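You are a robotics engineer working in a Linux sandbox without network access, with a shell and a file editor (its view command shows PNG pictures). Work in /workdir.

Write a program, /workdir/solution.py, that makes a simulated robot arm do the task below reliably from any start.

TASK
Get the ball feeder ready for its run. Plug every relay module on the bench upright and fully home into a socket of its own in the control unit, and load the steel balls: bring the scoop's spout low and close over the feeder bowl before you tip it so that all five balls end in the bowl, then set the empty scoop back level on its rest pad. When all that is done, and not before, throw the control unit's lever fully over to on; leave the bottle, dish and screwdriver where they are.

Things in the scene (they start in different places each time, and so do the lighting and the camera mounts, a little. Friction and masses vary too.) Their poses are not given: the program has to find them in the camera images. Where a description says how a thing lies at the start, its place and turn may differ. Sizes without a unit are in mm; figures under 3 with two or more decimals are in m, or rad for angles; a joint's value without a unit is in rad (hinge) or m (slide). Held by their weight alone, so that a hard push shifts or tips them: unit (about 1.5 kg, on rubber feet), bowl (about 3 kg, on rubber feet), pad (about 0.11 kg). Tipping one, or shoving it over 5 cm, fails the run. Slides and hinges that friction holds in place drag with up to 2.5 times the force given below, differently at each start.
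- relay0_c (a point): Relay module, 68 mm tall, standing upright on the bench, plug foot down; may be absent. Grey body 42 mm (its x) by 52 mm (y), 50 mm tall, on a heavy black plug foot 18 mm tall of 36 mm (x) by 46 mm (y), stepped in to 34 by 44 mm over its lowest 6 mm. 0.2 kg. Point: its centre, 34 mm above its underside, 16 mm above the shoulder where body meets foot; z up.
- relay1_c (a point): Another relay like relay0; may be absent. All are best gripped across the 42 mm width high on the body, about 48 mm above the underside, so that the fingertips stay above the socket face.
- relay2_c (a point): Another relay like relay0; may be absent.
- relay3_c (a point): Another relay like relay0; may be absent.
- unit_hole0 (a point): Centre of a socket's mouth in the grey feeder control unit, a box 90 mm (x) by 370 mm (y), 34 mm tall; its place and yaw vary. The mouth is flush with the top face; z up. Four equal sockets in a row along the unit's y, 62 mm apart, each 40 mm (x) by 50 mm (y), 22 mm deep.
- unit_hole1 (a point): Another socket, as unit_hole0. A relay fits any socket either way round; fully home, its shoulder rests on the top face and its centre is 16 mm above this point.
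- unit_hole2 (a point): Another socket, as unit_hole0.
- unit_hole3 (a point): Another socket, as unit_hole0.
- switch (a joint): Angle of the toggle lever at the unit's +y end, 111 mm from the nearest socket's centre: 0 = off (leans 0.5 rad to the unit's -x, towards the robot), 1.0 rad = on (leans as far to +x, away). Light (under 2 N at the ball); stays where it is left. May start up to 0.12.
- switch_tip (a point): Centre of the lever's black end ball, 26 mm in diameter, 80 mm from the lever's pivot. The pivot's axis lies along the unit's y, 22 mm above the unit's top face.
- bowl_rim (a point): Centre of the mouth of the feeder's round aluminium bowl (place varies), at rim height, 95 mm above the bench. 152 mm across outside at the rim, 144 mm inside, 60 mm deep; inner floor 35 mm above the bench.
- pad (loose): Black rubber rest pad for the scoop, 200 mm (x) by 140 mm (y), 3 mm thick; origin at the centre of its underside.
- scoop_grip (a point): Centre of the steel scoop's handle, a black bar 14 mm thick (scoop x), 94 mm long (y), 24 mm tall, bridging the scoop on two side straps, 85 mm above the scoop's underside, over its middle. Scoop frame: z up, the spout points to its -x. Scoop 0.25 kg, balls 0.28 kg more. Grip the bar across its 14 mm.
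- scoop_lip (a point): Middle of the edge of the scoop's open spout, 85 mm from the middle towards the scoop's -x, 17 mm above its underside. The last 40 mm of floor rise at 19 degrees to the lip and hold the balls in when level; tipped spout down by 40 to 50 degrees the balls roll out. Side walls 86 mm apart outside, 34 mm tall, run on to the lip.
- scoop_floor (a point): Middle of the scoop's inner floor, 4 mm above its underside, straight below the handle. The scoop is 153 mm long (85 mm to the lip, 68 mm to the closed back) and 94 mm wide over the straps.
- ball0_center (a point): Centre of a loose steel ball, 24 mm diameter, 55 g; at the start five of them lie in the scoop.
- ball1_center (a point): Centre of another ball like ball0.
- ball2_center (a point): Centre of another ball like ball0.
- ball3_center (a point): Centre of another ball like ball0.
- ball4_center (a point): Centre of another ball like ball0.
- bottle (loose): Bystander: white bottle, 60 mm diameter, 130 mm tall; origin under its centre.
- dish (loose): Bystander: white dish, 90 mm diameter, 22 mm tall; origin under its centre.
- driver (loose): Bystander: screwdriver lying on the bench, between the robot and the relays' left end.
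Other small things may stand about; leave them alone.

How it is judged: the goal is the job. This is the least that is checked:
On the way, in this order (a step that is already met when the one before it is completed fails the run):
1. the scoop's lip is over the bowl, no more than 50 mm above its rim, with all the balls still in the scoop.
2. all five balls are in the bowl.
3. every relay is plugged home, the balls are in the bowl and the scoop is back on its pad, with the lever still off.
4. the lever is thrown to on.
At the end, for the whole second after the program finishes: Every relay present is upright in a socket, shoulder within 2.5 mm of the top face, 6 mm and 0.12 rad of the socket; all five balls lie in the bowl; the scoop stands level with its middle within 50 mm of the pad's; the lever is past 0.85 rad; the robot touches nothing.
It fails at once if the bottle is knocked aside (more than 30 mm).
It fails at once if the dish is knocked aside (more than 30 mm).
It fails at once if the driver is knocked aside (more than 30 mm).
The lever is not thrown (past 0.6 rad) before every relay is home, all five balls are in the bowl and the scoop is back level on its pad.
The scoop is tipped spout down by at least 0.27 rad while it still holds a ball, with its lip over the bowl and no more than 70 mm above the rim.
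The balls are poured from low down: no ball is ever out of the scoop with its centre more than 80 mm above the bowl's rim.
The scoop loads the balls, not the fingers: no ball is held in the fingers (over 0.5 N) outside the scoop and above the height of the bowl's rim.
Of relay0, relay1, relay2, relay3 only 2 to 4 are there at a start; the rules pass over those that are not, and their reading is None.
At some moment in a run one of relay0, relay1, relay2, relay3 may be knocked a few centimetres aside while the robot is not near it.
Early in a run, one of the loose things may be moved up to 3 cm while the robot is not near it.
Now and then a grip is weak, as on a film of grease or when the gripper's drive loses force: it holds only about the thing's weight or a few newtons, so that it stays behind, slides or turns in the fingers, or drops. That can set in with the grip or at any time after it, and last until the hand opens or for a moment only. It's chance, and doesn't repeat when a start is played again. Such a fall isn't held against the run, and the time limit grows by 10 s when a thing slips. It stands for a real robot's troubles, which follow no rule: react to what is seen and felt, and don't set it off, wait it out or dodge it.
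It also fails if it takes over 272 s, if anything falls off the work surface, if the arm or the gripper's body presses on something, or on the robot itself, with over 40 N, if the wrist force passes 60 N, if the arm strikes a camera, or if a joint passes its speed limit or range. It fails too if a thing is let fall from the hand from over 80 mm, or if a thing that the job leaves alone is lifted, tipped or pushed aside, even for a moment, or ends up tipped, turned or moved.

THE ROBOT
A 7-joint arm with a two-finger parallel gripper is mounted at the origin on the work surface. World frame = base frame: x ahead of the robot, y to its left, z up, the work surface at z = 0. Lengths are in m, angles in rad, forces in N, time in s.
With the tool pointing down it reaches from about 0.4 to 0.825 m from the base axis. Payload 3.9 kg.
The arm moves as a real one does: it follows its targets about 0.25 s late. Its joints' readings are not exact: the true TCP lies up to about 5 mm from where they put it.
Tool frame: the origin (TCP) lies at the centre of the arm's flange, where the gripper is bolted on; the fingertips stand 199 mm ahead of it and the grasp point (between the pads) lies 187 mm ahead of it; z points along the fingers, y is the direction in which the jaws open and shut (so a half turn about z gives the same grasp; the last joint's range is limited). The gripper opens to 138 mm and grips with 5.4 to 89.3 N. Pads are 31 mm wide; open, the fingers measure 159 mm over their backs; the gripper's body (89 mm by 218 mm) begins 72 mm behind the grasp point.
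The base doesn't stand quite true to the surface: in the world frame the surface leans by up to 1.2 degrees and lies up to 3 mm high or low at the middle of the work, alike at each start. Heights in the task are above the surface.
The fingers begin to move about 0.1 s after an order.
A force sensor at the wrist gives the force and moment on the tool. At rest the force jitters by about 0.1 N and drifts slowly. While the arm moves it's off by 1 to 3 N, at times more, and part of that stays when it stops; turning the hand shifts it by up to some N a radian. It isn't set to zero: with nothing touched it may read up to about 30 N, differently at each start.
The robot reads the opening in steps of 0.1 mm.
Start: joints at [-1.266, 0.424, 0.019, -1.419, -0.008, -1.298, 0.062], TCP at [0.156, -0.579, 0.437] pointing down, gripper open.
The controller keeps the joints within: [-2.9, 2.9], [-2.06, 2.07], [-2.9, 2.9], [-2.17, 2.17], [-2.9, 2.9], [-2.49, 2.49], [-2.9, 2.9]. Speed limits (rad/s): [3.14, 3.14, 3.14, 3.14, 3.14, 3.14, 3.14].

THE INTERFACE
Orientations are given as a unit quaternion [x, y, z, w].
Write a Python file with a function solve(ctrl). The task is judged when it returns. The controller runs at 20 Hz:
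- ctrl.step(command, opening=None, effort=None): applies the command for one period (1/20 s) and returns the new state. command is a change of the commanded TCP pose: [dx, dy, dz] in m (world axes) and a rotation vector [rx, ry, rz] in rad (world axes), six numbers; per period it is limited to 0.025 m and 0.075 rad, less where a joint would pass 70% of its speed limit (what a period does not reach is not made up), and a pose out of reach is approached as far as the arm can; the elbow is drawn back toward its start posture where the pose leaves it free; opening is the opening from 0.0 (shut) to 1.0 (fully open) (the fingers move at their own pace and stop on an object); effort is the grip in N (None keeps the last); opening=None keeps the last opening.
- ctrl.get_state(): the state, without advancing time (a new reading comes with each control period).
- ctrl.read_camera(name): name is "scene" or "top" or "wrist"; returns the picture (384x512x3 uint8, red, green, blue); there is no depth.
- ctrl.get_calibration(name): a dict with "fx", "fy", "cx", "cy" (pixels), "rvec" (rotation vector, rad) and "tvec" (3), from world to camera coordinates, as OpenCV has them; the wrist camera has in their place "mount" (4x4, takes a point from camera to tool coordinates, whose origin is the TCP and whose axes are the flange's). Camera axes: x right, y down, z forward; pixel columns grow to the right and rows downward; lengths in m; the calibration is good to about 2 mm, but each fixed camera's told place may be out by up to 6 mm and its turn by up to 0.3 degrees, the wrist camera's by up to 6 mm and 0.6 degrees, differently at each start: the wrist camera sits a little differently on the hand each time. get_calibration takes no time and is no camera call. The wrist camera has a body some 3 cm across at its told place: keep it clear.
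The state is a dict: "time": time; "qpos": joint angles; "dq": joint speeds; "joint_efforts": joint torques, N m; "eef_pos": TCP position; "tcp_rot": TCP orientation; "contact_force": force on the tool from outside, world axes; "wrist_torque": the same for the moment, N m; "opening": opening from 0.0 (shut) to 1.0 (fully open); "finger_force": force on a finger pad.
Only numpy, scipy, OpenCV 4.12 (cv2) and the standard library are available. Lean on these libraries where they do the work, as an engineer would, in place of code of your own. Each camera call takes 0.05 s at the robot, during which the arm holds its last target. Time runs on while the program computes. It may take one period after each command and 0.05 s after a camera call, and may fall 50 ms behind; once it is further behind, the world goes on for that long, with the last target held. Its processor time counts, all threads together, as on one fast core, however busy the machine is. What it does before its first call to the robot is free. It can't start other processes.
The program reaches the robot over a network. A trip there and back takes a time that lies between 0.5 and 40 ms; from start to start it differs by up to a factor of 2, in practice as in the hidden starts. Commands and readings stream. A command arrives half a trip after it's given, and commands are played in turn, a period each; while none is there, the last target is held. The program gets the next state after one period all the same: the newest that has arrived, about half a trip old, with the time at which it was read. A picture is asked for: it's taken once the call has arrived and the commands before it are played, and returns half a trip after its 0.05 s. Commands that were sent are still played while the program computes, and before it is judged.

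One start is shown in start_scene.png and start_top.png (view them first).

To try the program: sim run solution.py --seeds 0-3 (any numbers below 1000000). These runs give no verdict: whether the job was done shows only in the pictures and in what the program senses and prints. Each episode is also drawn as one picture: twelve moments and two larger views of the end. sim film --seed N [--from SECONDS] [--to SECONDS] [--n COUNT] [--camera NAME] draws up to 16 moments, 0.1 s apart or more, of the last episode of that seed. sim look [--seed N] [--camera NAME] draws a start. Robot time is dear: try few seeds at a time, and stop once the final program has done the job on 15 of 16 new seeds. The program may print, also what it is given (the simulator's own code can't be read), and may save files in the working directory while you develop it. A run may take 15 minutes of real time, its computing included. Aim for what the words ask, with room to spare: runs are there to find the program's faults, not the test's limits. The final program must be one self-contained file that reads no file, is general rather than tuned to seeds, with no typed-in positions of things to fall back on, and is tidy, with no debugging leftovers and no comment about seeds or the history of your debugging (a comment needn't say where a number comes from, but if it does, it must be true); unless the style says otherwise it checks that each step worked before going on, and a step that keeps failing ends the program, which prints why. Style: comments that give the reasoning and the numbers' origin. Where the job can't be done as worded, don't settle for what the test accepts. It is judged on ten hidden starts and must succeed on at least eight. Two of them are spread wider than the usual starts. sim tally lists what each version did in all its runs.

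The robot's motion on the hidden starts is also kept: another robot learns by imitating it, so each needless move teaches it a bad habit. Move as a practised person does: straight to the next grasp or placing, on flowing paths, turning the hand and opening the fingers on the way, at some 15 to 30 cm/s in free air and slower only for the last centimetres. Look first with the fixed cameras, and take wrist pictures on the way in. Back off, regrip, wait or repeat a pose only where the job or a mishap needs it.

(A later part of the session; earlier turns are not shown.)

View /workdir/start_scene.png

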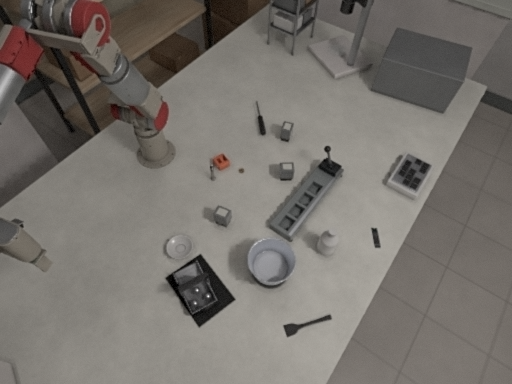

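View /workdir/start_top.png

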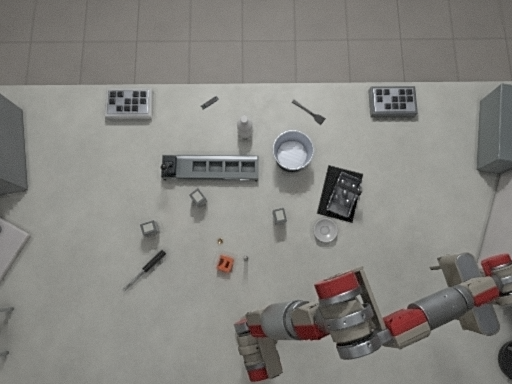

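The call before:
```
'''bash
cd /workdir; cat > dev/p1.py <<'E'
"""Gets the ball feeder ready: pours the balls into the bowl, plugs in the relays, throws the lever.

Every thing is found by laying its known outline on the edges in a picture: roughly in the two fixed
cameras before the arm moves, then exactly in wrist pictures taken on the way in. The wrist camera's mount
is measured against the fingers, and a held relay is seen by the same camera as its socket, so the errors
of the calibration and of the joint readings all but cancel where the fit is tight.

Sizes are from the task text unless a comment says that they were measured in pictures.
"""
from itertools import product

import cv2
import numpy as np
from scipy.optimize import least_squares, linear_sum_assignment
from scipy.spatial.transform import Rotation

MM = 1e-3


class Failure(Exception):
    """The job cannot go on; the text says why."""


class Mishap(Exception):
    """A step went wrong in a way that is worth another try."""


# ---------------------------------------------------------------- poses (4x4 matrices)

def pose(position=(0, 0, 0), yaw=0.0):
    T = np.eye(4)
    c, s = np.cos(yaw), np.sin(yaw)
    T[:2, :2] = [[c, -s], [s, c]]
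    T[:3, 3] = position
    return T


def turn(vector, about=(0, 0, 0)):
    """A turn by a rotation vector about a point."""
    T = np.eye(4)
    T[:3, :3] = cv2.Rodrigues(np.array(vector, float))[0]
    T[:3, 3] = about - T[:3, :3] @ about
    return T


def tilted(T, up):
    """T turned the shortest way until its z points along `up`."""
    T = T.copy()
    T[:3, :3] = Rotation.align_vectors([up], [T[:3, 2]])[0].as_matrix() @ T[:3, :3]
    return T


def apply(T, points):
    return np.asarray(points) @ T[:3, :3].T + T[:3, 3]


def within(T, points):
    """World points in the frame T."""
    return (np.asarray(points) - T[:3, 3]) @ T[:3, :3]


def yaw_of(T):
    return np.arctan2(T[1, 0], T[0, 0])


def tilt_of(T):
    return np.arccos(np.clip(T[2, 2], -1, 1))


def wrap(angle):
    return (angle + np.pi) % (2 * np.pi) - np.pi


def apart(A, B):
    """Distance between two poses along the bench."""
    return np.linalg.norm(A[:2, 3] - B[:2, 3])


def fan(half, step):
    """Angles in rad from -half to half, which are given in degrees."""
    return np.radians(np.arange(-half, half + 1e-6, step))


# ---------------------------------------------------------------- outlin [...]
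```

    three turns about `pivot` (rad) in the thing's own axes, 0 for what is known. Returns the pose and its
    support: the share of the points in sight that have an edge within a pixel, 0 if too few are in sight."""
    doubt = np.array(doubt) * [MM, MM, MM, 1, 1, 1]
    free = np.flatnonzero(doubt)

    def moved(x):
        step = np.zeros(6)
        step[free] = x * doubt[free]
        return guess @ pose(step[:3]) @ turn(step[3:], pivot)

    def misses(x):
        return ((view.project(apply(moved(x), outline.points[seen])) - found) * normal).sum(1)

    x = np.zeros(len(free))
    for reach in reaches:
        seen, found, normal, contrast = view.edges(outline, moved(x), reach)
        if len(seen) < 0.12 * len(outline.points):
            return guess, 0.0
        # Pixel noise is about 2 grey levels, so a contrast of 1 means nothing and one of 5 is a sure edge.
        trust = np.clip((contrast - 1) / 4, 0, 1)
        for _ in range(2):
            # Cauchy weights, so that a shadow's edge taken for the thing's own has little pull.
            weight = trust / np.sqrt(1 + (misses(x) / (reach / 4)) ** 2) / (reach / 3)
            x = least_squares(lambda x: np.r_[weight * misses(x), x], x, method="lm", xtol=1e-3, ftol=1e-3).x
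    return moved(x), np.mean((abs(misses(x)) < 1) & (contrast > 2))


def edge_field(plan, kind):
    """Two channels that give an edge's direction, with a length that levels off at 1 for a clear edge,
    so that shape counts and lighting does not. Where the side does not matter the angle is doubled."""
    image = np.log(plan + 15)
    if kind == RIDGE:
        xx, yy, xy = (cv2.Sobel(image, -1, *d, ksize=3, scale=0.25) for d in ((2, 0), (0, 2), (1, 1)))
        ridge = (xx + yy < 0) / (np.sqrt((xx - yy) ** 2 + 4 * xy ** 2) + np.float32(0.05))
        return cv2.merge([(yy - xx) * ridge, -2 * xy * ridge])
    x, y = cv2.Sobel(image, -1, 1, 0, scale=0.125), cv2.Sobel(image, -1, 0, 1, scale=0.125)
    size = np.sqrt(x * x + y * y + np.float32(0.03 ** 2))
    x, y = x / size, y / size
    return cv2.merge([x, y] if kind == STEP else [x * x - y * y, 2 * x * y])


class Search:
    """How well an outline that stands on a frame's xy plane matches a view, at each of the given yaws and
    at each place up to `half` from the frame's origin. A score of 1 is a clear edge at every point."""

    def __init__(self, view, outline, frame, half, yaws, cell):
        cells = np.ceil(np.broadcast_to(half, 2) / cell).astype(int)
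        self.corner, self.cell, self.yaws = frame @ pose(np.r_[-cells * cell, 0]), cell, yaws
        margin = int(np.linalg.norm(outline.points[:, :2], axis=1).max() / cell) + 2
        width, height = 2 * cells + 1
        size = (int(width + 2 * margin), int(height + 2 * margin))
        self.scores = np.zeros((len(yaws), height, width), np.float32)
        for level, kind in set(zip(outline.points[:, 2], outline.kind)):
            part = (outline.points[:, 2] == level) & (outline.kind == kind)
            plan, in_sight = view.plan(self.corner @ pose((-margin * cell, -margin * cell, level)), cell, size)
            field = edge_field(plan, kind) * in_sight[..., None]
            for score, yaw in zip(self.scores, yaws):
                u, v = np.rint(apply(pose(yaw=yaw), outline.points[part])[:, :2] / cell).astype(int).T + margin
                angle = np.arctan2(outline.across[part, 1], outline.across[part, 0]) + yaw
                angle *= 1 if kind == STEP else 2
                template = np.zeros((np.ptp(v) + 1, np.ptp(u) + 1, 2), np.float32)
                np.add.at(template, (v - v.min(), u - u.min()), np.c_[np.cos(angle), np.sin(angle)])
                window = field[v.min():v.max() + height, u.min():u.max() + width]
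                score += cv2.matchTemplate(window, template, cv2.TM_CCORR)
        self.scores /= len(outline.points)

    def blend(self, other, slack):
        """Blend in a poorer camera's search of the same grid, whose places may be off by `slack`."""
        kernel = np.ones((2 * round(slack / self.cell) + 1,) * 2, np.uint8)
        for score, second in zip(self.scores, other.scores):
            score += 0.3 * (cv2.dilate(second, kernel) - score)
        return self

    def peaks(self, count, spacing=0.04):
        """The best matches as (pose, score), at least `spacing` apart."""
        best = self.scores.max(0)
        result = []
        for _ in range(count):
            _, score, _, (u, v) = cv2.minMaxLoc(best)
            yaw = self.yaws[self.scores[:, v, u].argmax()]
            result.append((self.corner @ pose((u * self.cell, v * self.cell, 0), yaw), score))
            cv2.circle(best, (u, v), round(spacing / self.cell), -1, -1)
        return result

    def best(self):
        return self.peaks(1)[0]


def best_of(matches):
    """The (pose, score) with the highest score."""
    return max(matches, key=lambda match: match[1])


class Bench:
    """The bench's plane in the arm's own coordinates, from the heights at which things are seen to stand."""

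    def __init__(self):
        # Least squares for the height at x = 0.55 m (+-4 mm) and the two slopes. The things spread far
        # along y but little along x, so the slope along x is held closer to level.
        self.rows = [[1 / 0.004, 0, 0, 0], [0, 1 / 0.005, 0, 0], [0, 0, 1 / 0.015, 0]]
        self.plane = np.zeros(3)

    def note(self, T):
        x, y, z = T[:3, 3]
        self.rows.append(np.array([1, x - 0.55, y, z]) / 0.0015)
        rows = np.array(self.rows)
        self.plane = np.linalg.lstsq(rows[:, :3], rows[:, 3], rcond=None)[0]

    def level(self, T):
        """The bench's z under T."""
        return self.plane @ [1, T[0, 3] - 0.55, T[1, 3]]

    def square(self, T):
        return tilted(T, np.r_[-self.plane[1:], 1])

    def lay(self, T, height=0.0):
        """The pose at T's place and yaw that stands square on the bench, `height` above it."""
        return self.square(pose((*T[:2, 3], self.level(T) + height), yaw_of(T)))

    def carries(self, T):
        """Whether a thing at T stands on the bench itself, and is not perched or leaning."""
        return T[2, 3] - self.level(T) < 0.014 and tilt_of(T) < 0.12
E
cat > dev/p2.py <<'E'


# ---------------------------------------------------------------- the arm

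PERIOD = 0.05
GRASP = 0.187        # flange to grasp point
TIP = 0.012          # grasp point to fingertips
FULL_OPENING = 0.138
SPEED = 0.26         # m/s in free air
TURN_SPEED = 1.25    # rad/s; the controller allows 1.5
RAMP = 0.45          # s to full speed; sharper starts set the base joint hunting by several mm
WRIST_RANGE = 2.68   # rad of the last joint's 2.9, leaving room for the elbow's swing
PICTURE_AGE = 0.045  # s from a picture to the reading after it, measured on things at rest
BUMP = 20.0          # N, a third of the wrist's limit and well over what any step presses with

# The hand's coordinates: the grasp point, the yaw of the hand pointing down, then its roll about its own
# x and its lean about the jaws' axis.
X, Y, Z, YAW, ROLL, LEAN = range(6)
# The controller's target begins at the stated start posture, some 6 mm from where the readings begin.
START = np.array([0.156, -0.5796, 0.2505, -1.3085, 0, 0])


def hand_pose(q):
    """The flange's pose for these hand coordinates."""
    T = np.eye(4)
    T[:3, :3] = Rotation.from_euler("ZXY", [q[YAW], np.pi + q[ROLL], q[LEAN]]).as_matrix()
    T[:3, 3] = q[:3] - GRASP * T[:3, 2]
    return T


def hand_coordinates(T, near_yaw):
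    """The inverse of hand_pose, with the yaw counted on from near_yaw."""
    yaw, roll, lean = Rotation.from_matrix(T[:3, :3] * [1, -1, -1]).as_euler("ZXY")
    return np.r_[T[:3, 3] + GRASP * T[:3, 2], near_yaw + wrap(yaw - near_yaw), roll, -lean]


def upright(point, yaw):
    return np.r_[point, yaw, 0, 0]


def raised(q, rise):
    return q + [0, 0, rise, 0, 0, 0]


def duration(change, speed=SPEED, ramp=RAMP):
    cruise = max(np.linalg.norm(change[:3]) / speed, np.linalg.norm(change[3:]) / TURN_SPEED)
    return max(cruise + ramp if cruise > ramp else 2 * np.sqrt(cruise * ramp), 0.5)


class Stroke:
    """A change of the hand's coordinates that speeds up and slows down smoothly. The arm plays the sum of
    its strokes, so overlapping ones round off corners and a correction needs no stop."""

    def __init__(self, change, seconds, ramp=RAMP, path=None):
        self.change, self.seconds, self.start = np.array(change, float), seconds, 0.0
        self.path = path or (lambda share: share * self.change)
        self.times = np.linspace(0, seconds, 61)
        middles = (self.times[1:] + self.times[:-1]) / 2
        rising = np.minimum(middles, seconds - middles) / min(ramp, seconds / 2)
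        speed = np.sin(np.pi / 2 * np.minimum(rising, 1)) ** 2
        self.shares = np.r_[0, np.cumsum(speed)] / speed.sum()

    @property
    def end(self):
        return self.start + self.seconds

    def at(self, time):
        return self.path(np.interp(time - self.start, self.times, self.shares))

    def reaches(self, share):
        """The time from its start until the stroke has done this share."""
        return np.interp(share, self.shares, self.times)


class Arm:
    """Plays strokes, and watches for a lost grip and for bumps while it does."""

    def __init__(self, ctrl):
        self.ctrl = ctrl
        self.strokes, self.clock = [], 0.0
        self.opening, self.effort = FULL_OPENING, None
        self.holding = None  # the width of the thing in the jaws
        self.guarded_from = 0.0
        self.history = []    # (time, hand coordinates, force) over the last second
        self.q = START
        self.sense(ctrl.get_state())
        self.command = self.base = START if np.linalg.norm(self.q - START) < 0.03 else self.q

    def sense(self, state):
        self.state = state
        T = pose(state["eef_pos"])
        T[:3, :3] = Rotation.from_quat(state["tcp_rot"]).as_matrix()
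        self.q = hand_coordinates(T, self.q[YAW])
        self.gap = state["opening"] * FULL_OPENING
        self.force = np.array(state["contact_force"])
        if not self.history or state["time"] > self.history[-1][0]:
            self.history = self.history[-19:] + [(state["time"], self.q, self.force)]

    def pose_at(self, time):
        times, qs, _ = zip(*self.history)
        return hand_pose(np.array([np.interp(time, times, column) for column in zip(*qs)]))

    def usual_force(self, periods):
        """The sensor is not zeroed, so a contact is a change from what it has just been reading."""
        return np.median([force for _, _, force in self.history[-periods:]], axis=0)

    @property
    def weak(self):
        """A sound grip reads within a newton of what was asked for."""
        return bool(self.holding) and self.state["finger_force"] < 0.7 * self.effort

    @property
    def goal(self):
        return self.base + sum(s.change for s in self.strokes)

    @property
    def remaining(self):
        return max([s.end - self.clock for s in self.strokes], default=0.0)

    def add(self, stroke, delay=0.0):
        stroke.start = self.clock + max(delay, 0.0)
        self.strokes.append(stroke)
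        return stroke

    def move(self, goal, speed=SPEED, delay=0.0, ramp=RAMP):
        change = goal - self.goal
        return self.add(Stroke(change, duration(change, speed, ramp), ramp), delay)

    def hop(self, goal, clear, speed=SPEED, ramp=RAMP, slack=0.003):
        """Up, across and down in one arch. Below the height `clear` the grasp point keeps within `slack`
        of straight above its start or its goal."""
        start = self.goal
        top = max(start[Z], goal[Z], clear + 0.015)
        up = self.move(raised(start, top - start[Z]), speed, ramp=ramp)
        across, down = (Stroke(change, duration(change, speed, ramp), ramp)
                        for change in ((goal - start) * [1, 1, 0, 1, 1, 1], raised(np.zeros(6), goal[Z] - top)))
        # A turn of the hand sweeps the fingers' corners, some 40 mm off its axis.
        sweep = np.linalg.norm(across.change[:2]) + 0.04 * np.linalg.norm(across.change[3:])
        share = slack / max(sweep, slack)
        wait = 0.0
        if start[Z] < clear:
            wait = up.reaches((clear - start[Z]) / (top - start[Z])) - across.reaches(share)
        self.add(across, wait)
        wait = across.end - down.seconds
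        if goal[Z] < clear:
            wait = across.start + across.reaches(1 - share) - down.reaches((top - clear) / (top - goal[Z]))
        self.add(down, max(wait, up.end) - self.clock if top > goal[Z] else 0.0)

    def halt(self, at):
        """Drop the plan and hold the hand at these coordinates."""
        self.strokes, self.base = [], at

    def step(self):
        self.clock += PERIOD
        self.base = self.base + sum(s.change for s in self.strokes if s.end <= self.clock)
        self.strokes = [s for s in self.strokes if s.end > self.clock]
        change = self.base + sum(s.at(self.clock) for s in self.strokes) - self.command
        # What the controller cuts off is lost, so stay inside its limits and make up the rest later.
        change /= max(1, np.linalg.norm(change[:3]) / 0.02, np.linalg.norm(change[3:]) / 0.072)
        old, new = hand_pose(self.command), hand_pose(self.command + change)
        self.command = self.command + change
        rotation = Rotation.from_matrix(new[:3, :3] @ old[:3, :3].T).as_rotvec()
        self.sense(self.ctrl.step(np.r_[new[:3, 3] - old[:3, 3], rotation],
                                  opening=self.opening / FULL_OPENING, effort=self.effort))
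        if self.holding and self.gap < self.holding - 0.006:
            self.holding = None
            self.halt(self.command)
            raise Mishap("it slipped out of the fingers")
        push = self.force - self.usual_force(20)
        if np.linalg.norm(push) > BUMP and self.clock > self.guarded_from:
            self.guarded_from = self.clock + 1.0
            self.halt(self.q + np.r_[0.005 * push / np.linalg.norm(push), 0, 0, 0])
            raise Mishap("the hand ran into something")

    def run(self, until=None, linger=0.0):
        """Play the strokes and `linger` seconds more, or until the condition holds; says whether it did."""
        end = self.clock + self.remaining + linger
        while not (until and until()):
            if self.clock >= end - 1e-6:
                return False
            self.step()
        return True

    def arrive(self, near):
        """Play on until the hand, which lags its command, is this near the goal."""
        self.run(lambda: np.linalg.norm((self.q - self.goal)[:3]) < near, 1.0)

    def over(self, goal, near):
        """Whether the hand has kept this near the vertical through the goal for the last three readings.
        Its turns count by how far they move a point 30 to 50 mm away."""
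        return all(np.linalg.norm((q - goal) * [1, 1, 0, 0.03, 0.05, 0.05]) < near for _, q, _ in self.history[-3:])

    def line_up(self, goal, near, speed):
        """Come down to `goal`, just above a tight place, and return as soon as the hand is in line with
        it: normally while it is still on its way down, so that the next stroke joins on."""
        self.move(np.r_[goal[:2], self.goal[Z], goal[3:]], 0.08)
        self.move(goal, speed)
        if not self.run(lambda: self.remaining < 0.35 and self.over(goal, near), 2.0):
            # A standing error means that the controller's target is not where it is thought to be.
            self.command = self.command + (self.q - goal) * [1, 1, 0, 1, 1, 1]
            if not self.run(lambda: self.over(goal, 1.5 * near), 2.5):
                raise Mishap("the arm does not reach its target")

    def feel_down(self, goal, speed, rest, touch, gate=None):
        """Go slowly down to the goal, but stop where the upward force exceeds `rest` by `touch`. With
        gate = (z, near), wait at that height, for 3 s at most, if the hand is not that well in line.
        Returns the force at the end, less `rest`."""
        self.move(np.r_[goal[:2], self.goal[Z], goal[3:]], 0.05)
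        down = self.move(goal, speed, ramp=0.3)
        deadline = self.clock + 3.0
        while gate and self.clock < deadline and self.force[2] - rest[2] < touch:
            if self.command[Z] < gate[0]:
                if self.over(goal, gate[1]):
                    break
                down.start += PERIOD
            self.step()
        touched = self.run(lambda: self.force[2] - rest[2] > touch, 0.4)
        met = self.force - rest
        if touched:
            # The target has run ahead of the hand: call it back before the force builds up.
            self.halt(np.r_[goal[:2], self.q[Z], goal[3:]])
            self.step()
        return met

    def grip(self, width, effort):
        """Shut the jaws on a thing of this width and watch it from then on."""
        before, self.opening, self.effort = self.opening, 0.0, effort
        self.run(lambda: self.state["finger_force"] > 0.8 * effort or self.gap < width - 0.006, 0.7)
        if abs(self.gap - width) > 0.004:
            self.opening = before
            raise Mishap(f"the jaws shut to {self.gap / MM:.0f} mm instead of {width / MM:.0f}")
        self.holding = width

    def release(self, opening):
        free = min(self.gap + 0.008, opening - 0.002)
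        self.holding, self.opening = None, opening
        self.run(lambda: self.gap > free, 1.0)
E
cat > dev/p3.py <<'E'


# ---------------------------------------------------------------- the job

TRIES = 5
RELAY_TOP = 0.068
RELAY_GRIP = 0.054  # up from the foot; at a socket the gripper's body then clears the 130 mm bottle by 12 mm
HIGH_GRIP = 0.070   # beside the lever: the body, 72 mm higher, then passes over the knob
SEATED = 0.016      # a plugged relay's underside above the bench
BAR_GRIP = 0.080    # 5 mm under the handle's middle, so that the pads cover all of it
HANDLE_TOP = 0.097
PAD_TOP = 0.003
RIM = 0.095
POUR = 0.84         # rad: 48 degrees
GRIP_FORCE = {"relay": 45, "scoop": 70}  # N; the handle has to resist the tipped load's moment too


def gripping(T, height, near_yaw):
    """The hand square above a thing, its jaws along the thing's x, the grasp point `height` up its z."""
    hand = T @ hand_pose(upright((0, 0, height), np.pi / 2))
    if abs(wrap(yaw_of(hand) - near_yaw)) > np.pi / 2:
        hand = hand @ pose(yaw=np.pi)
    return hand_coordinates(hand, near_yaw)


def facing_camera(T, hand_yaw):
    """Of a relay's two equal poses, the one whose +y side faces the wrist camera."""
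    return T if np.sin(hand_yaw - yaw_of(T)) > 0 else T @ pose(yaw=np.pi)


def azimuth_of(T):
    return np.arctan2(T[1, 3], T[0, 3])


def hand_yaws(T):
    """The yaws at which the jaws lie along a thing's x and the last joint is well inside its range. That
    joint reads about 0.09 rad when the hand's x points away from the base."""
    yaws = yaw_of(T) + np.pi / 2 + np.pi * np.arange(-3, 3)
    return yaws[abs(azimuth_of(T) - yaws + 0.09) < WRIST_RANGE]


def nearest(values, to):
    return values[np.argmin(abs(values - to))]


def distance_to_path(point, a, b):
    along = np.clip((point - a) @ (b - a) / ((b - a) @ (b - a) + 1e-9), 0, 1)
    return np.linalg.norm(point - a - along * (b - a))


class Job:
    def __init__(self, ctrl):
        self.ctrl = ctrl
        self.calibration = {name: ctrl.get_calibration(name) for name in ("top", "scene", "wrist")}
        self.bench = Bench()
        self.pad, self.scoop, self.bowl, self.unit, self.loose = self.survey()
        self.mount = self.measure_mount()
        self.arm = Arm(ctrl)
        self.held = None        # the pose in the tool frame of the thing in the jaws
        self.astray = None      # where a thing was last known to be that now has to be looked for
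        self.clear = 0.0        # the grasp point must rise to here before the hand moves sideways
        self.poured = False
        self.balls = []         # those seen in the bowl
        self.plugged = set()    # sockets
        self.unit_seen = False  # by the wrist camera
        self.spot = None        # where the last relay stood on the bench: a place known to be free

    def say(self, *a):  # DEV
        print("%.2f" % self.ctrl.get_state()["time"], *[np.round(np.array(x, float), 4) if not isinstance(x, str) else x for x in a])  # DEV
    # DEV
    def run(self):
        self.retry("Loading the balls", self.load_balls)
        for _ in range(TRIES):
            while self.loose or self.astray is not None:
                self.retry("Plugging a relay", self.plug_next)
            if self.all_plugged():
                return self.retry("Throwing the lever", self.throw_lever)
        raise Failure("the relays do not stay in their sockets")

    def retry(self, name, step):
        """Do a step; after a mishap note what became of the held thing, back off and take the step up again."""
        arm = self.arm
        for _ in range(TRIES):
            try:
                return step()
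            except Mishap as mishap:
                print(f"{name}: {mishap}.")
                if self.held is not None and not arm.holding:
                    self.astray, self.held = hand_pose(arm.q) @ self.held, None
                    arm.opening = 0.066
                self.clear = max(self.clear, min(arm.q[Z] + 0.04, 0.16))
        raise Failure(f"{name} went wrong {TRIES} times")

    # ------------------------------------------------------------ looking

    def fixed_views(self):
        views = []
        for name in ("top", "scene"):
            calibration = self.calibration[name]
            camera = np.linalg.inv(pose(calibration["tvec"]) @ turn(calibration["rvec"]))
            views.append(View(self.ctrl.read_camera(name), calibration, camera))
        return views

    def survey(self):
        """Find the things, to a centimetre or so, anywhere within the arm's reach in front of it. The least
        scores lie between those of the things and those of the best false matches in practice pictures."""
        views = self.fixed_views()

        def search(outline, yaws, cell, frame=pose((0.55, -0.03, 0)), half=(0.32, 0.62)):
            top, scene = (Search(view, outline, frame, half, yaws, cell) for view in views)
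            return top.blend(scene, 0.015)

        def locate(name, outline, least, *where):
            T, score = search(outline, *where).best()
            self.say(name, score)  # DEV
            if score < least:
                raise Failure(f"the fixed cameras do not show the {name}")
            return fit(views[0], outline, T, [4, 4, 0, 0, 0, 0.05], (2, 1.5))[0]

        pad = locate("pad", PAD, 0.7, fan(90, 7.5)[1:], 0.006)
        unit = locate("control unit", UNIT, 0.55, fan(45, 3), 0.005)
        bowl = locate("bowl", BOWL, 0.25, [0], 0.003)
        scoop = locate("scoop", SCOOP, 0.3, fan(68, 4), 0.0025, pose((*pad[:2, 3], PAD_TOP)), 0.06)
        relays = []
        for T, score in search(RELAY, fan(90, 15)[1:], 0.003).peaks(24):
            # The scoop's glints and the sockets can pass for a label.
            on_pad = (abs(within(pad, T[:3, 3])[:2]) < [0.12, 0.09]).all()
            on_unit = (abs(within(unit, T[:3, 3])[:2] - [0, 0.052]) < [0.055, 0.195]).all()
            if on_pad or on_unit or apart(T, bowl) < 0.09 or np.hypot(*T[:2, 3]) > 0.83:
                continue
            self.say("cand", score, T[:2, 3]) if score > 0.45 else None  # DEV
            if score > 0.57 and len(relays) < 4:
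                relays.append(fit(views[0], RELAY, T, [3, 3, 0, 0, 0, 0.15], (1.5, 1.5))[0])
        if len(relays) < 2:
            raise Failure("the fixed cameras show fewer than two relays")
        self.say("survey", *[np.r_[T[:2, 3], yaw_of(T)] for T in [pad, scoop, bowl, unit] + relays])  # DEV
        return pad, scoop, bowl, unit, relays

    def measure_mount(self):
        """Correct the wrist camera's told mount (out by up to 6 mm and 0.6 degrees) by the open fingers."""
        calibration = self.calibration["wrist"]
        told = np.array(calibration["mount"])
        view = View(self.ctrl.read_camera("wrist"), calibration, told)
        seen, support = fit(view, HAND, pose(), [3, 3, 3, 0.005, 0.005, 0.005], (32, 14, 8, 4, 2, 2, 1.5), told[:3, 3])
        self.say("mount", support)  # DEV
        if support < 0.7:
            raise Failure("the wrist camera does not show the fingers clearly")
        return np.linalg.inv(seen) @ told

    def look(self):
        """A wrist picture with the hand masked out. It may be taken on the move."""
        arm = self.arm
        picture = self.ctrl.read_camera("wrist")
        arm.sense(self.ctrl.get_state())
        hand = arm.pose_at(arm.state["time"] - PICTURE_AGE)
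        view = View(picture, self.calibration["wrist"], hand @ self.mount)
        view.hand = hand
        half = arm.gap / 2 / MM
        # The body, the fingers and their carriages, as measured in the pictures.
        view.hide(hand, ((-60, -130, 50), (27.5, 130, 96)))
        for side in (-1, 1):
            view.hide(hand, ((-16, side * (half - 1), 95), (16, side * (half + 13), 200)))
            view.hide(hand, ((-22, side * half, 95), (22, side * (half + 55), 117)))
        return view

    def look_over(self, T, height, opening, aside=0.0):
        """Stop with the camera's clear field, which lies some 50 mm along the hand's x, over a place."""
        arm = self.arm
        yaw = np.clip(arm.goal[YAW] + aside, azimuth_of(T) - 2.3, azimuth_of(T) + 2.3)
        place = T[:2, 3] - 0.05 * np.array([np.cos(yaw), np.sin(yaw)])
        place *= np.clip(np.linalg.norm(place), 0.4, 0.78) / np.linalg.norm(place)
        arm.hop(upright((*place, height), yaw), max(self.clear, 0.16))
        arm.run(lambda: arm.q[Z] > self.clear)
        arm.opening = opening
        arm.arrive(0.015)
        return self.look()

    def pass_on(self, error):
        """The fixed cameras err alike for things near each other, so correct those not yet seen from close
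        by what the wrist camera found. A larger error than theirs means that the one thing was moved."""
        if np.linalg.norm(error[:2]) < 0.016:
            shift = pose((*error[:2], 0))
            self.loose = [shift @ T for T in self.loose]
            if not self.unit_seen:
                self.unit = shift @ self.unit
            if not self.poured:
                self.bowl = shift @ self.bowl

    def check_hold(self, view, outline, least, pixels, lean=0.0):
        """Follow the held thing. The pads fix its x and its turns about y and z, but in a weak grip it can
        slide along y and z and swing about x. A shift of less than `pixels` is taken for the fit's noise."""
        believed = view.hand @ self.held
        T, support = fit(view, outline, believed, [1, 3, 3, lean, 0, 0.01])
        if support < least:
            guess, _ = best_of(
                Search(view, outline, believed @ pose((0, 0, -sunk)) @ turn((swing, 0, 0), (0, 0, 0.06)),
                       (0.001, 0.025), [0], 0.0012).best()
                for sunk in np.arange(-0.008, 0.033, 0.008) for swing in fan(36, 12))
            slid, better = fit(view, outline, guess, [1, 3, 5, 0.1, 0, 0.01])
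            self.say("slid in hand", within(believed, slid[:3, 3]), support, better)  # DEV
            T = slid if better > max(least, support + 0.15) else believed
        if abs(view.project(apply(T, outline.points)) - view.project(apply(believed, outline.points))).max() > pixels:
            self.held = np.linalg.inv(view.hand) @ T
            self.say("held", self.held[:3, 3], self.held[0, 2], support)  # DEV

    # ------------------------------------------------------------ taking hold

    def take_hold(self, T, grip, width, effort):
        """From just above a thing, finish the way to the grip and shut the jaws on it."""
        arm = self.arm
        arm.move(grip, 0.12)
        arm.arrive(0.004)
        arm.grip(width, effort)
        self.held = np.linalg.inv(hand_pose(np.r_[arm.q[:3], grip[3:]])) @ T
        self.held[:3, 3] -= [0, self.held[1, 3], 0]  # the jaws have centred it

    def lift_off(self, *hop, **how):
        """Set off on a hop with the held thing. If the grip is felt to go weak while the thing is still at
        its place, leave it there and grip afresh."""
        arm = self.arm
        place, width = arm.goal, arm.holding
        for _ in range(TRIES):
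            arm.hop(*hop, **how)
            arm.run(lambda: arm.weak or arm.q[Z] > place[Z] + 0.02)
            if not arm.weak or place[Z] > 0.13:
                return
            print("The grip went weak: gripping afresh.")
            arm.halt(place)
            arm.run(linger=0.3)
            arm.arrive(0.002)
            arm.release(width + 0.012)
            arm.grip(width, arm.effort)
        raise Failure("the grip stays weak")

    def placing(self, T, near_yaw):
        """The hand's coordinates that put the held thing at T."""
        return hand_coordinates(T @ np.linalg.inv(self.held), near_yaw)

    def set_down(self, goal, opening):
        """From above the goal, lower the held thing until it is felt to stand, and let go."""
        arm = self.arm
        arm.line_up(raised(goal, 0.012), 0.01, 0.12)
        arm.run(lambda: arm.remaining < 0.1)
        met = arm.feel_down(raised(goal, -0.008), 0.03, arm.usual_force(5), 3.5)
        self.say("set", (arm.q - goal)[:3], met)  # DEV
        T, self.held = hand_pose(arm.q) @ self.held, None
        arm.release(opening)
        return T

    # ------------------------------------------------------------ the balls

    def load_balls(self):
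        if self.astray is not None:
            self.find_scoop()
        if self.held is None:
            self.take_scoop()
        if not self.poured:
            self.pour()
        self.rest_scoop()
        # The pictures on the way back nearly always show all five; if not, look in from above.
        for aside in (0.0, 0.8):
            if len(self.balls) < 5:
                self.count_balls(self.look_over(self.bowl, 0.16, 0.11, aside))
        if len(self.balls) < 5:
            view = self.look_over(self.scoop, 0.16, 0.11)
            if not self.spot_balls(view, apply(self.scoop, [0, 0, 0.016]), 0.06):
                raise Failure(f"only {len(self.balls)} balls are in the bowl, and none is left in the scoop")
            self.poured, self.balls = False, []
            raise Mishap("a ball stayed in the scoop")

    def take_scoop(self):
        arm = self.arm
        level = self.bench.carries(self.scoop)
        rough = self.bench.lay(self.scoop, PAD_TOP) if level else self.scoop
        # With the camera on the scoop's +y side the pour keeps the last joint near the middle of its range.
        yaw = nearest(hand_yaws(rough), yaw_of(rough) + np.pi / 2)
        arm.opening = 0.06
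        arm.hop(gripping(rough, 0.165, yaw), max(self.clear, 0.14))
        arm.run()
        view = self.look()
        guess, _ = Search(view, SCOOP, rough, 0.045, fan(16, 4), 0.002).best()
        tilt = 0 if level else 0.1
        scoop, support = fit(view, SCOOP, guess, [4, 4, 8, tilt, tilt, 0.05])
        self.say("scoop", scoop[:3, 3] - rough[:3, 3], support)  # DEV
        if support < 0.45:
            self.astray = rough
            raise Mishap("the scoop is not where it was")
        if level and len(self.bench.rows) == 3:
            self.bench.note(scoop @ pose((0, 0, -PAD_TOP)))
            self.pass_on(scoop[:3, 3] - rough[:3, 3])
        self.scoop = scoop
        arm.line_up(gripping(scoop, HANDLE_TOP + TIP + 0.012, yaw), 0.008, 0.15)
        self.take_hold(scoop, gripping(scoop, BAR_GRIP, yaw), 0.014, GRIP_FORCE["scoop"])

    def carry_height(self):
        """The grasp point's least height for the scoop to pass over the bowl's rim, allowing for its tilt."""
        hang = self.held[2, 3] - GRASP
        return self.bench.level(self.bowl) + RIM + 0.006 + hang + 0.05 * abs(np.sin(self.arm.goal[ROLL]))

    def pour(self):
        arm = self.arm
        self.bowl = self.bench.lay(self.bowl)
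        # The scoop lies across the line from the base to the bowl, so tipping it needs no more reach and no
        # less. It stays on the pad's side of the bowl unless it had to be gripped the other way round.
        side = np.sign(self.held[0, 1])
        heading = azimuth_of(self.bowl) + (-np.pi / 2 if side > 0 else 1.8)

        def pouring(share):
            """The scoop turns about its lip, which sinks from 38 to 10 mm above the rim as the underside
            swings clear. The lip is 18 mm short of the middle, since the balls leave it with some speed."""
            lip = pose(self.bowl[:3, 3] + [0, 0, RIM + 0.038 - 0.028 * share], heading) @ pose((0.018, 0, 0))
            scoop = lip @ turn((0, -POUR * share, 0)) @ pose((0.085, 0, -0.017))
            return self.placing(scoop, heading + side * np.pi / 2)

        # Gently, for only the 13 mm rise to the lip holds the balls in.
        self.lift_off(pouring(0), self.carry_height(), speed=0.2, ramp=0.6, slack=0.01)
        self.check_hold(self.look(), SCOOP, 0.4, 8)
        arm.move(pouring(0), 0.1)
        if arm.run(lambda: arm.weak):
            arm.halt(arm.command)
            self.rest_scoop()
            raise Mishap("the grip went weak, so the scoop was put back")
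        view = self.look()
        self.check_hold(view, SCOOP, 0.4, 8)
        view.hide(view.hand @ self.held, SCOOP_BOX)
        guess, _ = Search(view, BOWL, self.bowl, 0.04, [0], 0.002).best()
        bowl, support = fit(view, BOWL, guess, [3, 3, 2, 0, 0, 0], (4, 2, 2))
        self.say("bowl", bowl[:3, 3] - self.bowl[:3, 3], support)  # DEV
        if support < 0.3:
            raise Mishap("the wrist camera does not show the bowl under the spout")
        self.bowl = bowl
        level, tipped = pouring(0), pouring(1)
        arm.move(level, 0.08)
        arm.run(lambda: arm.over(level, 0.015), 1.0)
        arm.add(Stroke(tipped - level, 2.1, path=lambda share: pouring(share) - level))
        arm.run(linger=0.6)  # the arm's lag, and time for the last ball to roll out
        self.poured = True
        arm.add(Stroke(level - tipped, 1.4, path=lambda share: pouring(1 - share) - tipped))
        arm.run(lambda: arm.remaining < 0.6)
        self.count_balls(self.look())
        arm.run(lambda: arm.remaining < 0.35)

    def spot_balls(self, view, middle, half):
        """The balls that lie up to `half` from a point at the height of their centres."""
        balls = []
        for T, score in Search(view, BALL, view.facing(middle), half, [0], 0.001).peaks(6, 0.018):
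            ray = T[:3, 3] - view.eye
            ball = view.eye + ray * (middle[2] - view.eye[2]) / ray[2]
            self.say("   ball", score, np.linalg.norm(ball - middle)) if "BALLS" in globals() else None  # DEV
            if score > BALL_LEAST and np.linalg.norm(ball - middle) < half:
                balls.append(ball)
        return balls

    def count_balls(self, view):
        """No one picture need show them all: they lie still, so each is known again by its place."""
        if self.held is not None:
            view.hide(view.hand @ self.held, SCOOP_BOX)
        for ball in self.spot_balls(view, apply(self.bowl, [0, 0, 0.047]), 0.055):
            if all(np.linalg.norm(ball - known) > 0.017 for known in self.balls):
                self.balls.append(ball)
        self.say("balls", len(self.balls))  # DEV

    def rest_scoop(self):
        arm = self.arm
        self.pad = self.bench.lay(self.pad)
        yaw = nearest(hand_yaws(self.pad), yaw_of(self.pad) + np.sign(self.held[0, 1]) * np.pi / 2)

        def resting():
            # A half turn is all the same to the pad.
            pad = self.pad if np.sin(yaw - yaw_of(self.pad)) * self.held[0, 1] > 0 else self.pad @ pose(yaw=np.pi)
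            return self.placing(pad @ pose((0, 0, PAD_TOP)), yaw)

        arm.hop(raised(resting(), 0.06), self.carry_height(), slack=0.02)
        if self.poured and len(self.balls) < 5:
            arm.run(lambda: np.linalg.norm(apply(hand_pose(arm.q) @ self.held, [-0.085, 0, 0])[:2]
                                           - self.bowl[:2, 3]) > 0.075)
            self.count_balls(self.look())
        arm.run(lambda: arm.remaining < 0.2)
        view = self.look()
        self.check_hold(view, SCOOP, 0.4, 8)
        view.hide(view.hand @ self.held, SCOOP_BOX)
        guess, _ = Search(view, PAD, self.pad, 0.045, fan(12, 4), 0.003).best()
        pad, support = fit(view, PAD, guess, [4, 4, 0, 0, 0, 0.05])
        self.say("pad", pad[:3, 3] - self.pad[:3, 3], support)  # DEV
        if support > 0.5:
            self.pad = pad
        self.scoop = self.set_down(resting(), 0.06)
        self.clear = self.scoop[2, 3] + HANDLE_TOP + TIP + 0.01
        if not self.bench.carries(self.scoop):
            self.astray = self.scoop
            raise Mishap("the scoop came to stand on something")

    def find_scoop(self):
        """A dropped scoop stands level, or leans on the bowl, spout up or spout down."""
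        for height, aside in ((0.22, 0.0), (0.27, 0.7)):
            view = self.look_over(self.astray, height, 0.11, aside)
            flat = self.bench.lay(self.astray)
            frames = [flat] + [flat @ pose((0, 0, z)) @ turn((0, pitch, 0))
                               for pitch in fan(75, 15) for z in (0.025, 0.05, 0.075, 0.1)]
            guesses = [Search(view, SCOOP, F, 0.1, fan(60 if F is flat else 30, 6), 0.003).best() for F in frames]
            guesses.sort(key=lambda match: -match[1])
            scoop, support = best_of(fit(view, SCOOP, guess, [5, 5, 15, 0.15, 0.15, 0.1], (8, 5, 3, 2, 2))
                                     for guess, _ in guesses[:8])
            self.say("found scoop", scoop[:3, 3], tilt_of(scoop), support, guesses[0][1])  # DEV
            if support > 0.55:
                self.scoop, self.astray = scoop, None
                return
        raise Failure("the scoop cannot be found, or lies so that it cannot be gripped")

    # ------------------------------------------------------------ the relays

    def knob(self, angle=0.0):
        """The centre of the lever's ball, 111 mm beyond the first socket."""
        return apply(self.unit, [0.08 * np.sin(angle - 0.5), 0.204, 0.056 + 0.08 * np.cos(angle - 0.5)])

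    def seat(self, socket):
        return self.unit @ pose((0, SOCKET_Y[socket] * MM, SEATED))

    def headroom(self, a, b, radius):
        """The z of the tallest thing that a body of this radius may pass on the way from a to b."""
        tall = [(self.bowl[:2, 3], 0.076, RIM), (self.knob()[:2], 0.02, 0.143)]
        return self.bench.level(self.unit) + max([SEATED + RELAY_TOP] + [
            top for at, size, top in tall if distance_to_path(at, a[:2], b[:2]) < radius + size + 0.015])

    def finger_room(self, relay, half_width=0.021):
        """The free width beside a relay's gripped faces, on the tighter side."""
        ring = circle(1, 0, EITHER, 48)[2]
        body = Outline(*rectangle(21, 26, 0, EITHER)).points
        others = [T for T in self.loose if apart(T, relay) > 0.03] + [self.seat(s) for s in self.plugged]
        points = np.vstack([self.bowl[:3, 3] + 0.076 * ring, self.knob() + 0.013 * ring]
                           + [apply(T, body) for T in others])
        x, y, _ = abs(within(pose(relay[:3, 3], yaw_of(relay)), points)).T
        return x[y < 0.02].min(initial=1.0) - half_width

    def choose_socket(self, start):
        """The quickest (cost, socket, hand yaw). The row is filled from its ends, and by choice with the
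        camera over free sockets, where it has the most edges to go by."""
        free = [s for s in range(4) if s not in self.plugged]
        options = []
        for socket in (free[0], free[-1]):
            for yaw in hand_yaws(self.seat(socket)):
                ahead = socket - np.sign(np.sin(yaw - yaw_of(self.unit)))
                seconds = duration((gripping(self.seat(socket), 0, yaw) - start) * [1, 1, 0, 1, 0, 0])
                options.append((seconds + 2 * (ahead in self.plugged) + 0.5 * (ahead < 0), socket, yaw))
        return min(options)

    def choose_relay(self):
        """The quickest (relay, hand yaw), working towards the lever. One that is hemmed in waits for its
        neighbours to go; one that is perched on the unit goes first."""
        options = []
        for i, relay in enumerate(self.loose):
            for yaw in hand_yaws(relay):
                pick = gripping(relay, 0, yaw)
                seconds = duration((pick - self.arm.goal) * [1, 1, 0, 1, 0, 0]) + self.choose_socket(pick)[0]
                rank = 10 * (self.finger_room(relay) < 0.021) + 20 * self.bench.carries(relay)
                options.append((seconds + 4 * relay[1, 3] + rank, i, yaw))
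        return min(options)[1:]

    def plug_next(self):
        if self.astray is not None:
            self.find_relay()
        if self.held is None and self.loose:
            self.take_relay()
        if self.held is not None:
            self.plug()

    def sight_relays(self, view, rough, tilt):
        """The relays seen around `rough`, by their places in the list of loose ones. The search reaches
        well beyond the few centimetres that a relay may have been knocked."""
        seen = []
        for guess, score in Search(view, RELAY, rough, 0.09, fan(90, 15)[1:], 0.0025).peaks(3):
            if score > 0.45:
                T, support = fit(view, RELAY, guess, [3, 3, 6, tilt, tilt, 0.15], (5, 3, 2), (0, 0, RELAY_TOP))
                self.say("  cand", T[:3, 3] - rough[:3, 3], score, support)  # DEV
                if support > 0.65 and all(apart(T, self.seat(s)) > 0.035 for s in self.plugged):
                    seen.append(T)
        if not seen:
            return {}
        pairs = zip(*linear_sum_assignment([[apart(a, b) ** 2 for b in seen] for a in self.loose]))
        return {i: seen[j] for i, j in pairs if apart(self.loose[i], seen[j]) < 0.1}

    def take_relay(self):
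        arm = self.arm
        i, yaw = self.choose_relay()
        level = self.bench.carries(self.loose[i])
        rough = self.bench.lay(self.loose[i]) if level else self.loose[i]
        hover = gripping(rough, 0.125, yaw)
        arm.hop(hover, max(self.clear, self.headroom(arm.goal, hover, 0.05) + TIP + 0.008))
        arm.run(lambda: arm.q[Z] > self.clear)
        arm.opening = 0.066
        arm.run(linger=0.1)
        found = self.sight_relays(self.look(), rough, 0 if level else 0.05)
        if i not in found:
            self.astray = self.loose.pop(i)
            raise Mishap("the relay is not where it was")
        relay = found[i]
        if level:
            self.pass_on(relay[:3, 3] - rough[:3, 3])
            self.bench.note(relay)
            self.spot = relay = self.bench.square(relay)
        self.loose = [found.get(k, T) for k, T in enumerate(self.loose)]
        yaw = nearest(hand_yaws(relay), yaw)
        grip = gripping(relay, RELAY_GRIP, yaw)
        if level and (abs(within(hand_pose(grip), self.knob())[:2]) < [0.08, 0.13]).all():
            grip = gripping(relay, HIGH_GRIP, yaw)
        # A finger is 13 mm thick; what room is left over is shared between its two sides.
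        slack = np.clip((self.finger_room(relay) - 0.013) / 2, 0.003, 0.012)
        arm.opening = 0.042 + 2 * slack
        self.say("relay", relay[:3, 3] - rough[:3, 3], "slack", slack, "grip", grip[Z] - relay[2, 3])  # DEV
        arm.line_up(gripping(relay, RELAY_TOP + TIP + 0.008, yaw), max(slack / 2, 0.002), 0.15)
        self.take_hold(facing_camera(relay, yaw), grip, 0.042, GRIP_FORCE["relay"])
        self.loose.pop(i)

    def sight_unit(self, view):
        for socket in self.plugged:
            view.hide(self.seat(socket), RELAY_BOX)
        doubt, reaches = [3, 3, 3, 0, 0, 0.015], (5, 3, 2, 2)
        unit, support = fit(view, UNIT, self.unit, doubt, reaches) if self.unit_seen else (None, 0)
        if support < 0.65:
            guess, _ = Search(view, UNIT, self.bench.lay(self.unit), 0.04, fan(4, 2), 0.002).best()
            unit, support = fit(view, UNIT, guess, doubt, reaches)
        self.say("unit", unit[:3, 3] - self.unit[:3, 3], yaw_of(unit) - yaw_of(self.unit), support, "z", unit[2, 3])  # DEV
        if support < 0.5:
            raise Mishap("the wrist camera does not show the control unit")
        if not self.unit_seen:
            self.bench.note(unit)
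            unit, self.unit_seen = self.bench.square(unit), True
        self.unit = unit

    def plug(self):
        arm = self.arm
        if not self.unit_seen:
            self.unit = self.bench.lay(self.unit)
        _, socket, yaw = self.choose_socket(arm.goal)

        def above(height):
            """The relay this far above home. Its foot meets the socket's mouth at 18 mm."""
            return self.placing(facing_camera(self.seat(socket), yaw) @ pose((0, 0, height)), yaw)

        def aim():
            view = self.look()
            self.check_hold(view, LABEL, 0.6, 3)
            view.hide(view.hand @ self.held, RELAY_BOX)
            self.sight_unit(view)

        clear = self.headroom(arm.goal, above(0), 0.036) + self.held[2, 3] - GRASP + 0.004
        self.lift_off(above(0.088), clear)
        # Here the plain bench is behind the relay's low edge; over the unit the sockets' edges confuse it.
        view = self.look()
        self.check_hold(view, held_relay(within(view.hand @ self.held, view.eye)), 0.6, 0, lean=0.01)
        arm.run(linger=0.1)
        aim()
        # Plugged neighbours reach to 68 mm and leave 10 mm between the bodies.
        arm.line_up(above(0.076), 0.007, 0.1)
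        arm.move(above(0.032), 0.12)
        arm.run(lambda: arm.remaining < 0.1)
        aim()
        rest, nudge = arm.usual_force(4), np.zeros(6)
        gate = above(0.024)[Z], 0.0013  # the foot has 2 mm of play each way
        for attempt in range(6):
            met = arm.feel_down(above(-0.007) + nudge, 0.033, rest, 4.0 if gate else 7.0, gate)
            self.check_hold(self.look(), LABEL, 0.6, 3)
            left = within(self.seat(socket), (hand_pose(arm.q) @ self.held)[:3, 3])
            self.say("home", left, met)  # DEV
            # Heights are good to about 3 mm, and a caught foot stops 12 mm short (on its step) or 18.
            if left[2] < 0.0045:
                break
            # The mouth's edge pushes a caught foot towards the middle: give way to it.
            sideways = np.linalg.norm(met[:2])
            if sideways > 0.5:
                nudge[:2] += 0.001 * met[:2] / sideways
            if attempt % 2:
                arm.move(above(0.028), 0.06)
                arm.arrive(0.003)
                aim()
                gate = above(0.024)[Z], 0.001
            else:
                arm.move(np.r_[(above(0) + nudge)[:2], arm.goal[2:]], 0.05)
                arm.run(linger=0.2)
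                gate = None
        else:
            raise Mishap("the relay does not go into its socket")
        self.held = None
        self.plugged.add(socket)
        self.clear = self.seat(socket)[2, 3] + RELAY_TOP + TIP + 0.008
        arm.release(0.06)

    def find_relay(self):
        """A dropped relay may stand or lie, on the bench or on the unit, or lean in a socket's mouth."""
        for height, aside in ((0.18, 0.0), (0.25, 1.2)):
            view = self.look_over(self.astray, height, 0.11, aside)
            known = self.loose + [self.seat(s) for s in self.plugged]
            matches = []
            shapes = [(RELAY, None, z, fan(90, 10)[1:]) for z in (0, SEATED, 0.034)]
            shapes += [(LYING[width], width, z, fan(180, 10)[1:]) for width in LYING for z in (0, 0.034)]
            for outline, width, z, yaws in shapes:
                pivot, tilt = ((0, 0, 0.04), 0.03) if width else ((0, 0, RELAY_TOP), 0.15)
                for guess, score in Search(view, outline, self.bench.lay(self.astray, z), 0.16, yaws, 0.002).peaks(5):
                    T, support = fit(view, outline, guess, [3, 3, 8, tilt, tilt, 0.1], (5, 3, 2, 2), pivot)
                    if support > 0.7 and all(apart(T, other) > 0.03 for other in known):
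                        # A label is a surer sign than a plain side.
                        matches.append((support + score + (0 if width else 0.2), T, width))
                        self.say("   match", width or 0, z, T[:3, 3], tilt_of(T), score, support)  # DEV
            if matches:
                break
        else:
            raise Failure("a relay cannot be found, or lies so that it cannot be gripped")
        _, relay, width = max(matches, key=lambda match: match[0])
        if width:
            return self.stand_up(relay, width)
        self.astray = None
        for socket in range(4):
            left = within(self.seat(socket), relay[:3, 3])
            if self.unit_seen and np.hypot(*left[:2]) < 0.008 and left[2] < 0.005 and tilt_of(relay) < 0.12:
                return self.plugged.add(socket)
        self.loose.append(relay)

    def stand_up(self, relay, width):
        """Stand a lying relay on its foot at the place it came from."""
        raise Failure("lying")

    def all_plugged(self):
        """On the way to the lever, check with the fixed cameras that each relay is still in its socket.
        If neither shows its label, it is looked for from close by."""
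        arm = self.arm
        arm.hop(self.at_knob(0, rise=0.05), self.at_knob(0, rise=0.035)[Z], slack=0.02)
        arm.run(lambda: arm.q[Z] > self.clear)
        arm.opening = 0.044
        arm.run(lambda: arm.remaining < 0.15)
        views = self.fixed_views()
        for socket in self.plugged - self.confirmed:
            score = [Search(view, LABEL, self.seat(socket), 0.021, [0], 0.002).best()[1] for view in views]
            self.say("final", socket, score)  # DEV
            if max(score) < 0.5:
                self.plugged.remove(socket)
                self.confirmed.add(socket)
                self.astray = self.seat(socket)
                return False
        return True

    # ------------------------------------------------------------ the lever

    def at_knob(self, angle, ahead=0.0, rise=0.0):
        """The open jaws astride the lever's ball, `ahead` of it towards on."""
        yaw = nearest(hand_yaws(pose(self.knob(), yaw_of(self.unit))), self.arm.goal[YAW])
        return upright(self.knob(angle) + ahead * self.unit[:3, 0] + [0, 0, rise + 0.002], yaw)

    def lever_angle(self, view):
        guess, score = best_of(Search(view, KNOB, view.facing(self.knob(angle)), 0.006, [0], 0.001).best()
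                               for angle in np.linspace(0, 1, 9))
        if score < 0.4:
            raise Mishap("the wrist camera does not show the lever's ball")
        x, _, z = within(self.unit, fit(view, KNOB, guess, [2, 2, 0, 0, 0, 0], (3, 2))[0][:3, 3])
        self.say("lever", np.arctan2(x, z - 0.056) + 0.5, score)  # DEV
        return np.arctan2(x, z - 0.056) + 0.5

    def throw_lever(self):
        """Push the ball over with one pad, along its arc so that the rubber does not drag on it. The jaws
        are 44 mm apart, so the pad touches when the hand is 9 mm ahead of the 26 mm ball."""
        arm = self.arm
        if arm.goal[Z] < self.at_knob(0, rise=0.04)[Z]:
            arm.move(raised(arm.goal, 0.05))
            arm.run()
        view = self.look()
        self.sight_unit(view)
        angle = min(self.lever_angle(view), 0.85)
        arm.line_up(self.at_knob(angle, 0.003, 0.03), 0.004, 0.1)
        arm.move(self.at_knob(angle, 0.003), 0.1)
        arm.run(lambda: arm.remaining < 0.15)
        begin = arm.goal

        def swing(share):
            return self.at_knob(angle + share * (0.88 - angle), 0.003 + 0.006 * min(1, 3 * share)) - begin

        arm.add(Stroke(swing(1), 1.4, path=swing))
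        arm.run(lambda: arm.remaining < 0.25)
        # Some 6 N at the ball would begin to tip the unit, so creep up to the stop and feel for it.
        arm.move(self.at_knob(1.0, 0.0095), 0.02, ramp=0.25)
        arm.run(lambda: arm.remaining < 0.3)
        rest = arm.usual_force(6)
        if arm.run(lambda: (rest - arm.force) @ self.unit[:3, 0] > 2.5, 0.4):
            arm.halt(arm.q)
        arm.move(self.at_knob(1.0, 0.002), 0.05)
        arm.move(raised(arm.goal, 0.06), delay=0.25)
        arm.run(linger=0.2)
        view = self.look()
        self.sight_unit(view)
        if self.lever_angle(view) < 0.92:
            raise Mishap("the lever is not fully over")


def solve(ctrl):
    cv2.setNumThreads(1)
    try:
        Job(ctrl).run()
        print("The feeder is ready.")
    except Failure as failure:
        print(f"Stopped: {failure}.")
E
cd dev; python3 - <<'E'
from sub import *
sub('p3.py',"        self.unit_seen = False ","        self.confirmed = set()  # those of them that have been looked at again from close by\n        self.unit_seen = False ")
sub('p3.py','BALL_LEAST','0.42')
E
cd ..; cat dev/p[123].py > solution.py; sed -i 's/v.hide(hand,(-60,-130,50),(27.5,130,96))/v.hide(hand,((-60,-130,50),(27.5,130,96)))/; s/v.hide(hand,(-16,s\*(half-1),95),(16,s\*(half+13),200));v.hide(hand,(-22,s\*half,95),(22,s\*(half+55),117))/v.hide(hand,((-16,s*(half-1),95),(16,s*(half+13),200)));v.hide(hand,((-22,s*half,95),(22,s*(half+55),117)))/' dev/lib.py
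cat > dev/a.py <<'E'
from lib import *
for s in (13,6,20,14,5):
    d=load(s);F=[x for x in d['fits'] if x['name']=='SCOOP' and x['hand'] is not None]
    bowl=[x for x in d['fits'] if x['name']=='BOWL'][-1]['T'];held=np.linalg.inv(F[1]['hand'])@F[1]['guess'];row=[]
    for i in (3,5,6,7,8,10):
        v=wview(d,i)
        if i==3: fr=v.facing(apply(F[0]['T'],[0,0,.016]));print(s,'full scoop',np.array([x[1] for x in Search(v,BALL,fr,.06,[0],.001).peaks(7,.018)]));continue
        if i==7: fr=v.facing(apply(v.hand@held,[0,0,.016]));print(s,'empty scoop',np.array([x[1] for x in Search(v,BALL,fr,.06,[0],.001).peaks(3,.018)]))
        if i<10:v.hide(v.hand@held,SCOOP_BOX)
        fr=v.facing(apply(bowl,[0,0,.047]));print(s,i,np.array([x[1] for x in Search(v,BALL,fr,.055,[0],.001).peaks(7,.018)]))
E
python3 dev/a.py
```

```text
13 full scoop [0.72 0.64 0.57 0.49 0.34 0.3  0.26]
13 5 [0.32 0.26 0.24 0.19 0.15 0.15 0.14]
13 6 [0.67 0.59 0.55 0.52 0.35 0.28 0.28]
13 empty scoop [0.3  0.26 0.25]
13 7 [0.67 0.67 0.66 0.64 0.35 0.29 0.24]
13 8 [0.6  0.54 0.53 0.53 0.52 0.36 0.35]
13 10 [0.73 0.62 0.58 0.54 0.41 0.31 0.3 ]
6 full scoop [0.68 0.66 0.6  0.47 0.41 0.39 0.36]
6 5 [0.2  0.19 0.17 0.17 0.15 0.14 0.13]
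6 6 [0.66 0.63 0.6  0.5  0.31 0.28 0.28]
6 empty scoop [0.42 0.35 0.33]
6 7 [0.69 0.65 0.57 0.28 0.27 0.26 0.26]
6 8 [0.56 0.3  0.26 0.23 0.2  0.1  0.09]
6 10 [0.57 0.54 0.4  0.32 0.28 0.28 0.25]
20 full scoop [0.7  0.58 0.52 0.39 0.36 0.32 0.3 ]
20 5 [0.2  0.18 0.18 0.16 0.15 0.15 0.15]
20 6 [0.76 0.63 0.55 0.36 0.34 0.32 0.32]
20 empty scoop [0.29 0.28 0.28]
20 7 [0.58 0.57 0.48 0.32 0.29 0.27 0.25]
20 8 [0.63 0.59 0.56 0.55 0.47 0.31 0.27]
20 10 [0.66 0.64 0.57 0.57 0.56 0.3  0.26]
14 full scoop [0.61 0.61 0.55 0.5  0.37 0.36 0.34]
14 5 [0.25 0.22 0.2  0.18 0.16 0.16 0.14]
14 6 [0.7  0.6  0.54 0.32 0.28 0.27 0.27]
14 empty scoop [0.36 0.34 0.31]
14 7 [0.68 0.46 0.45 0.35 0.3  0.29 0.25]
14 8 [0.65 0.64 0.61 0.6  0.59 0.36 0.32]
14 10 [0.6  0.58 0.58 0.57 0.55 0.35 0.28]
5 full scoop [0.66 0.59 0.59 0.51 0.4  0.4  0.29]
5 5 [0.32 0.26 0.21 0.18 0.17 0.16 0.14]
5 6 [0.54 0.51 0.49 0.47 0.37 0.36 0.29]
5 empty scoop [0.39 0.36 0.3 ]
5 7 [0.68 0.61 0.44 0.35 0.34 0.26 0.22]
5 8 [0.65 0.57 0.51 0.44 0.39 0.38 0.3 ]
5 10 [0.59 0.57 0.5  0.5  0.47 0.34 0.3 ]
```

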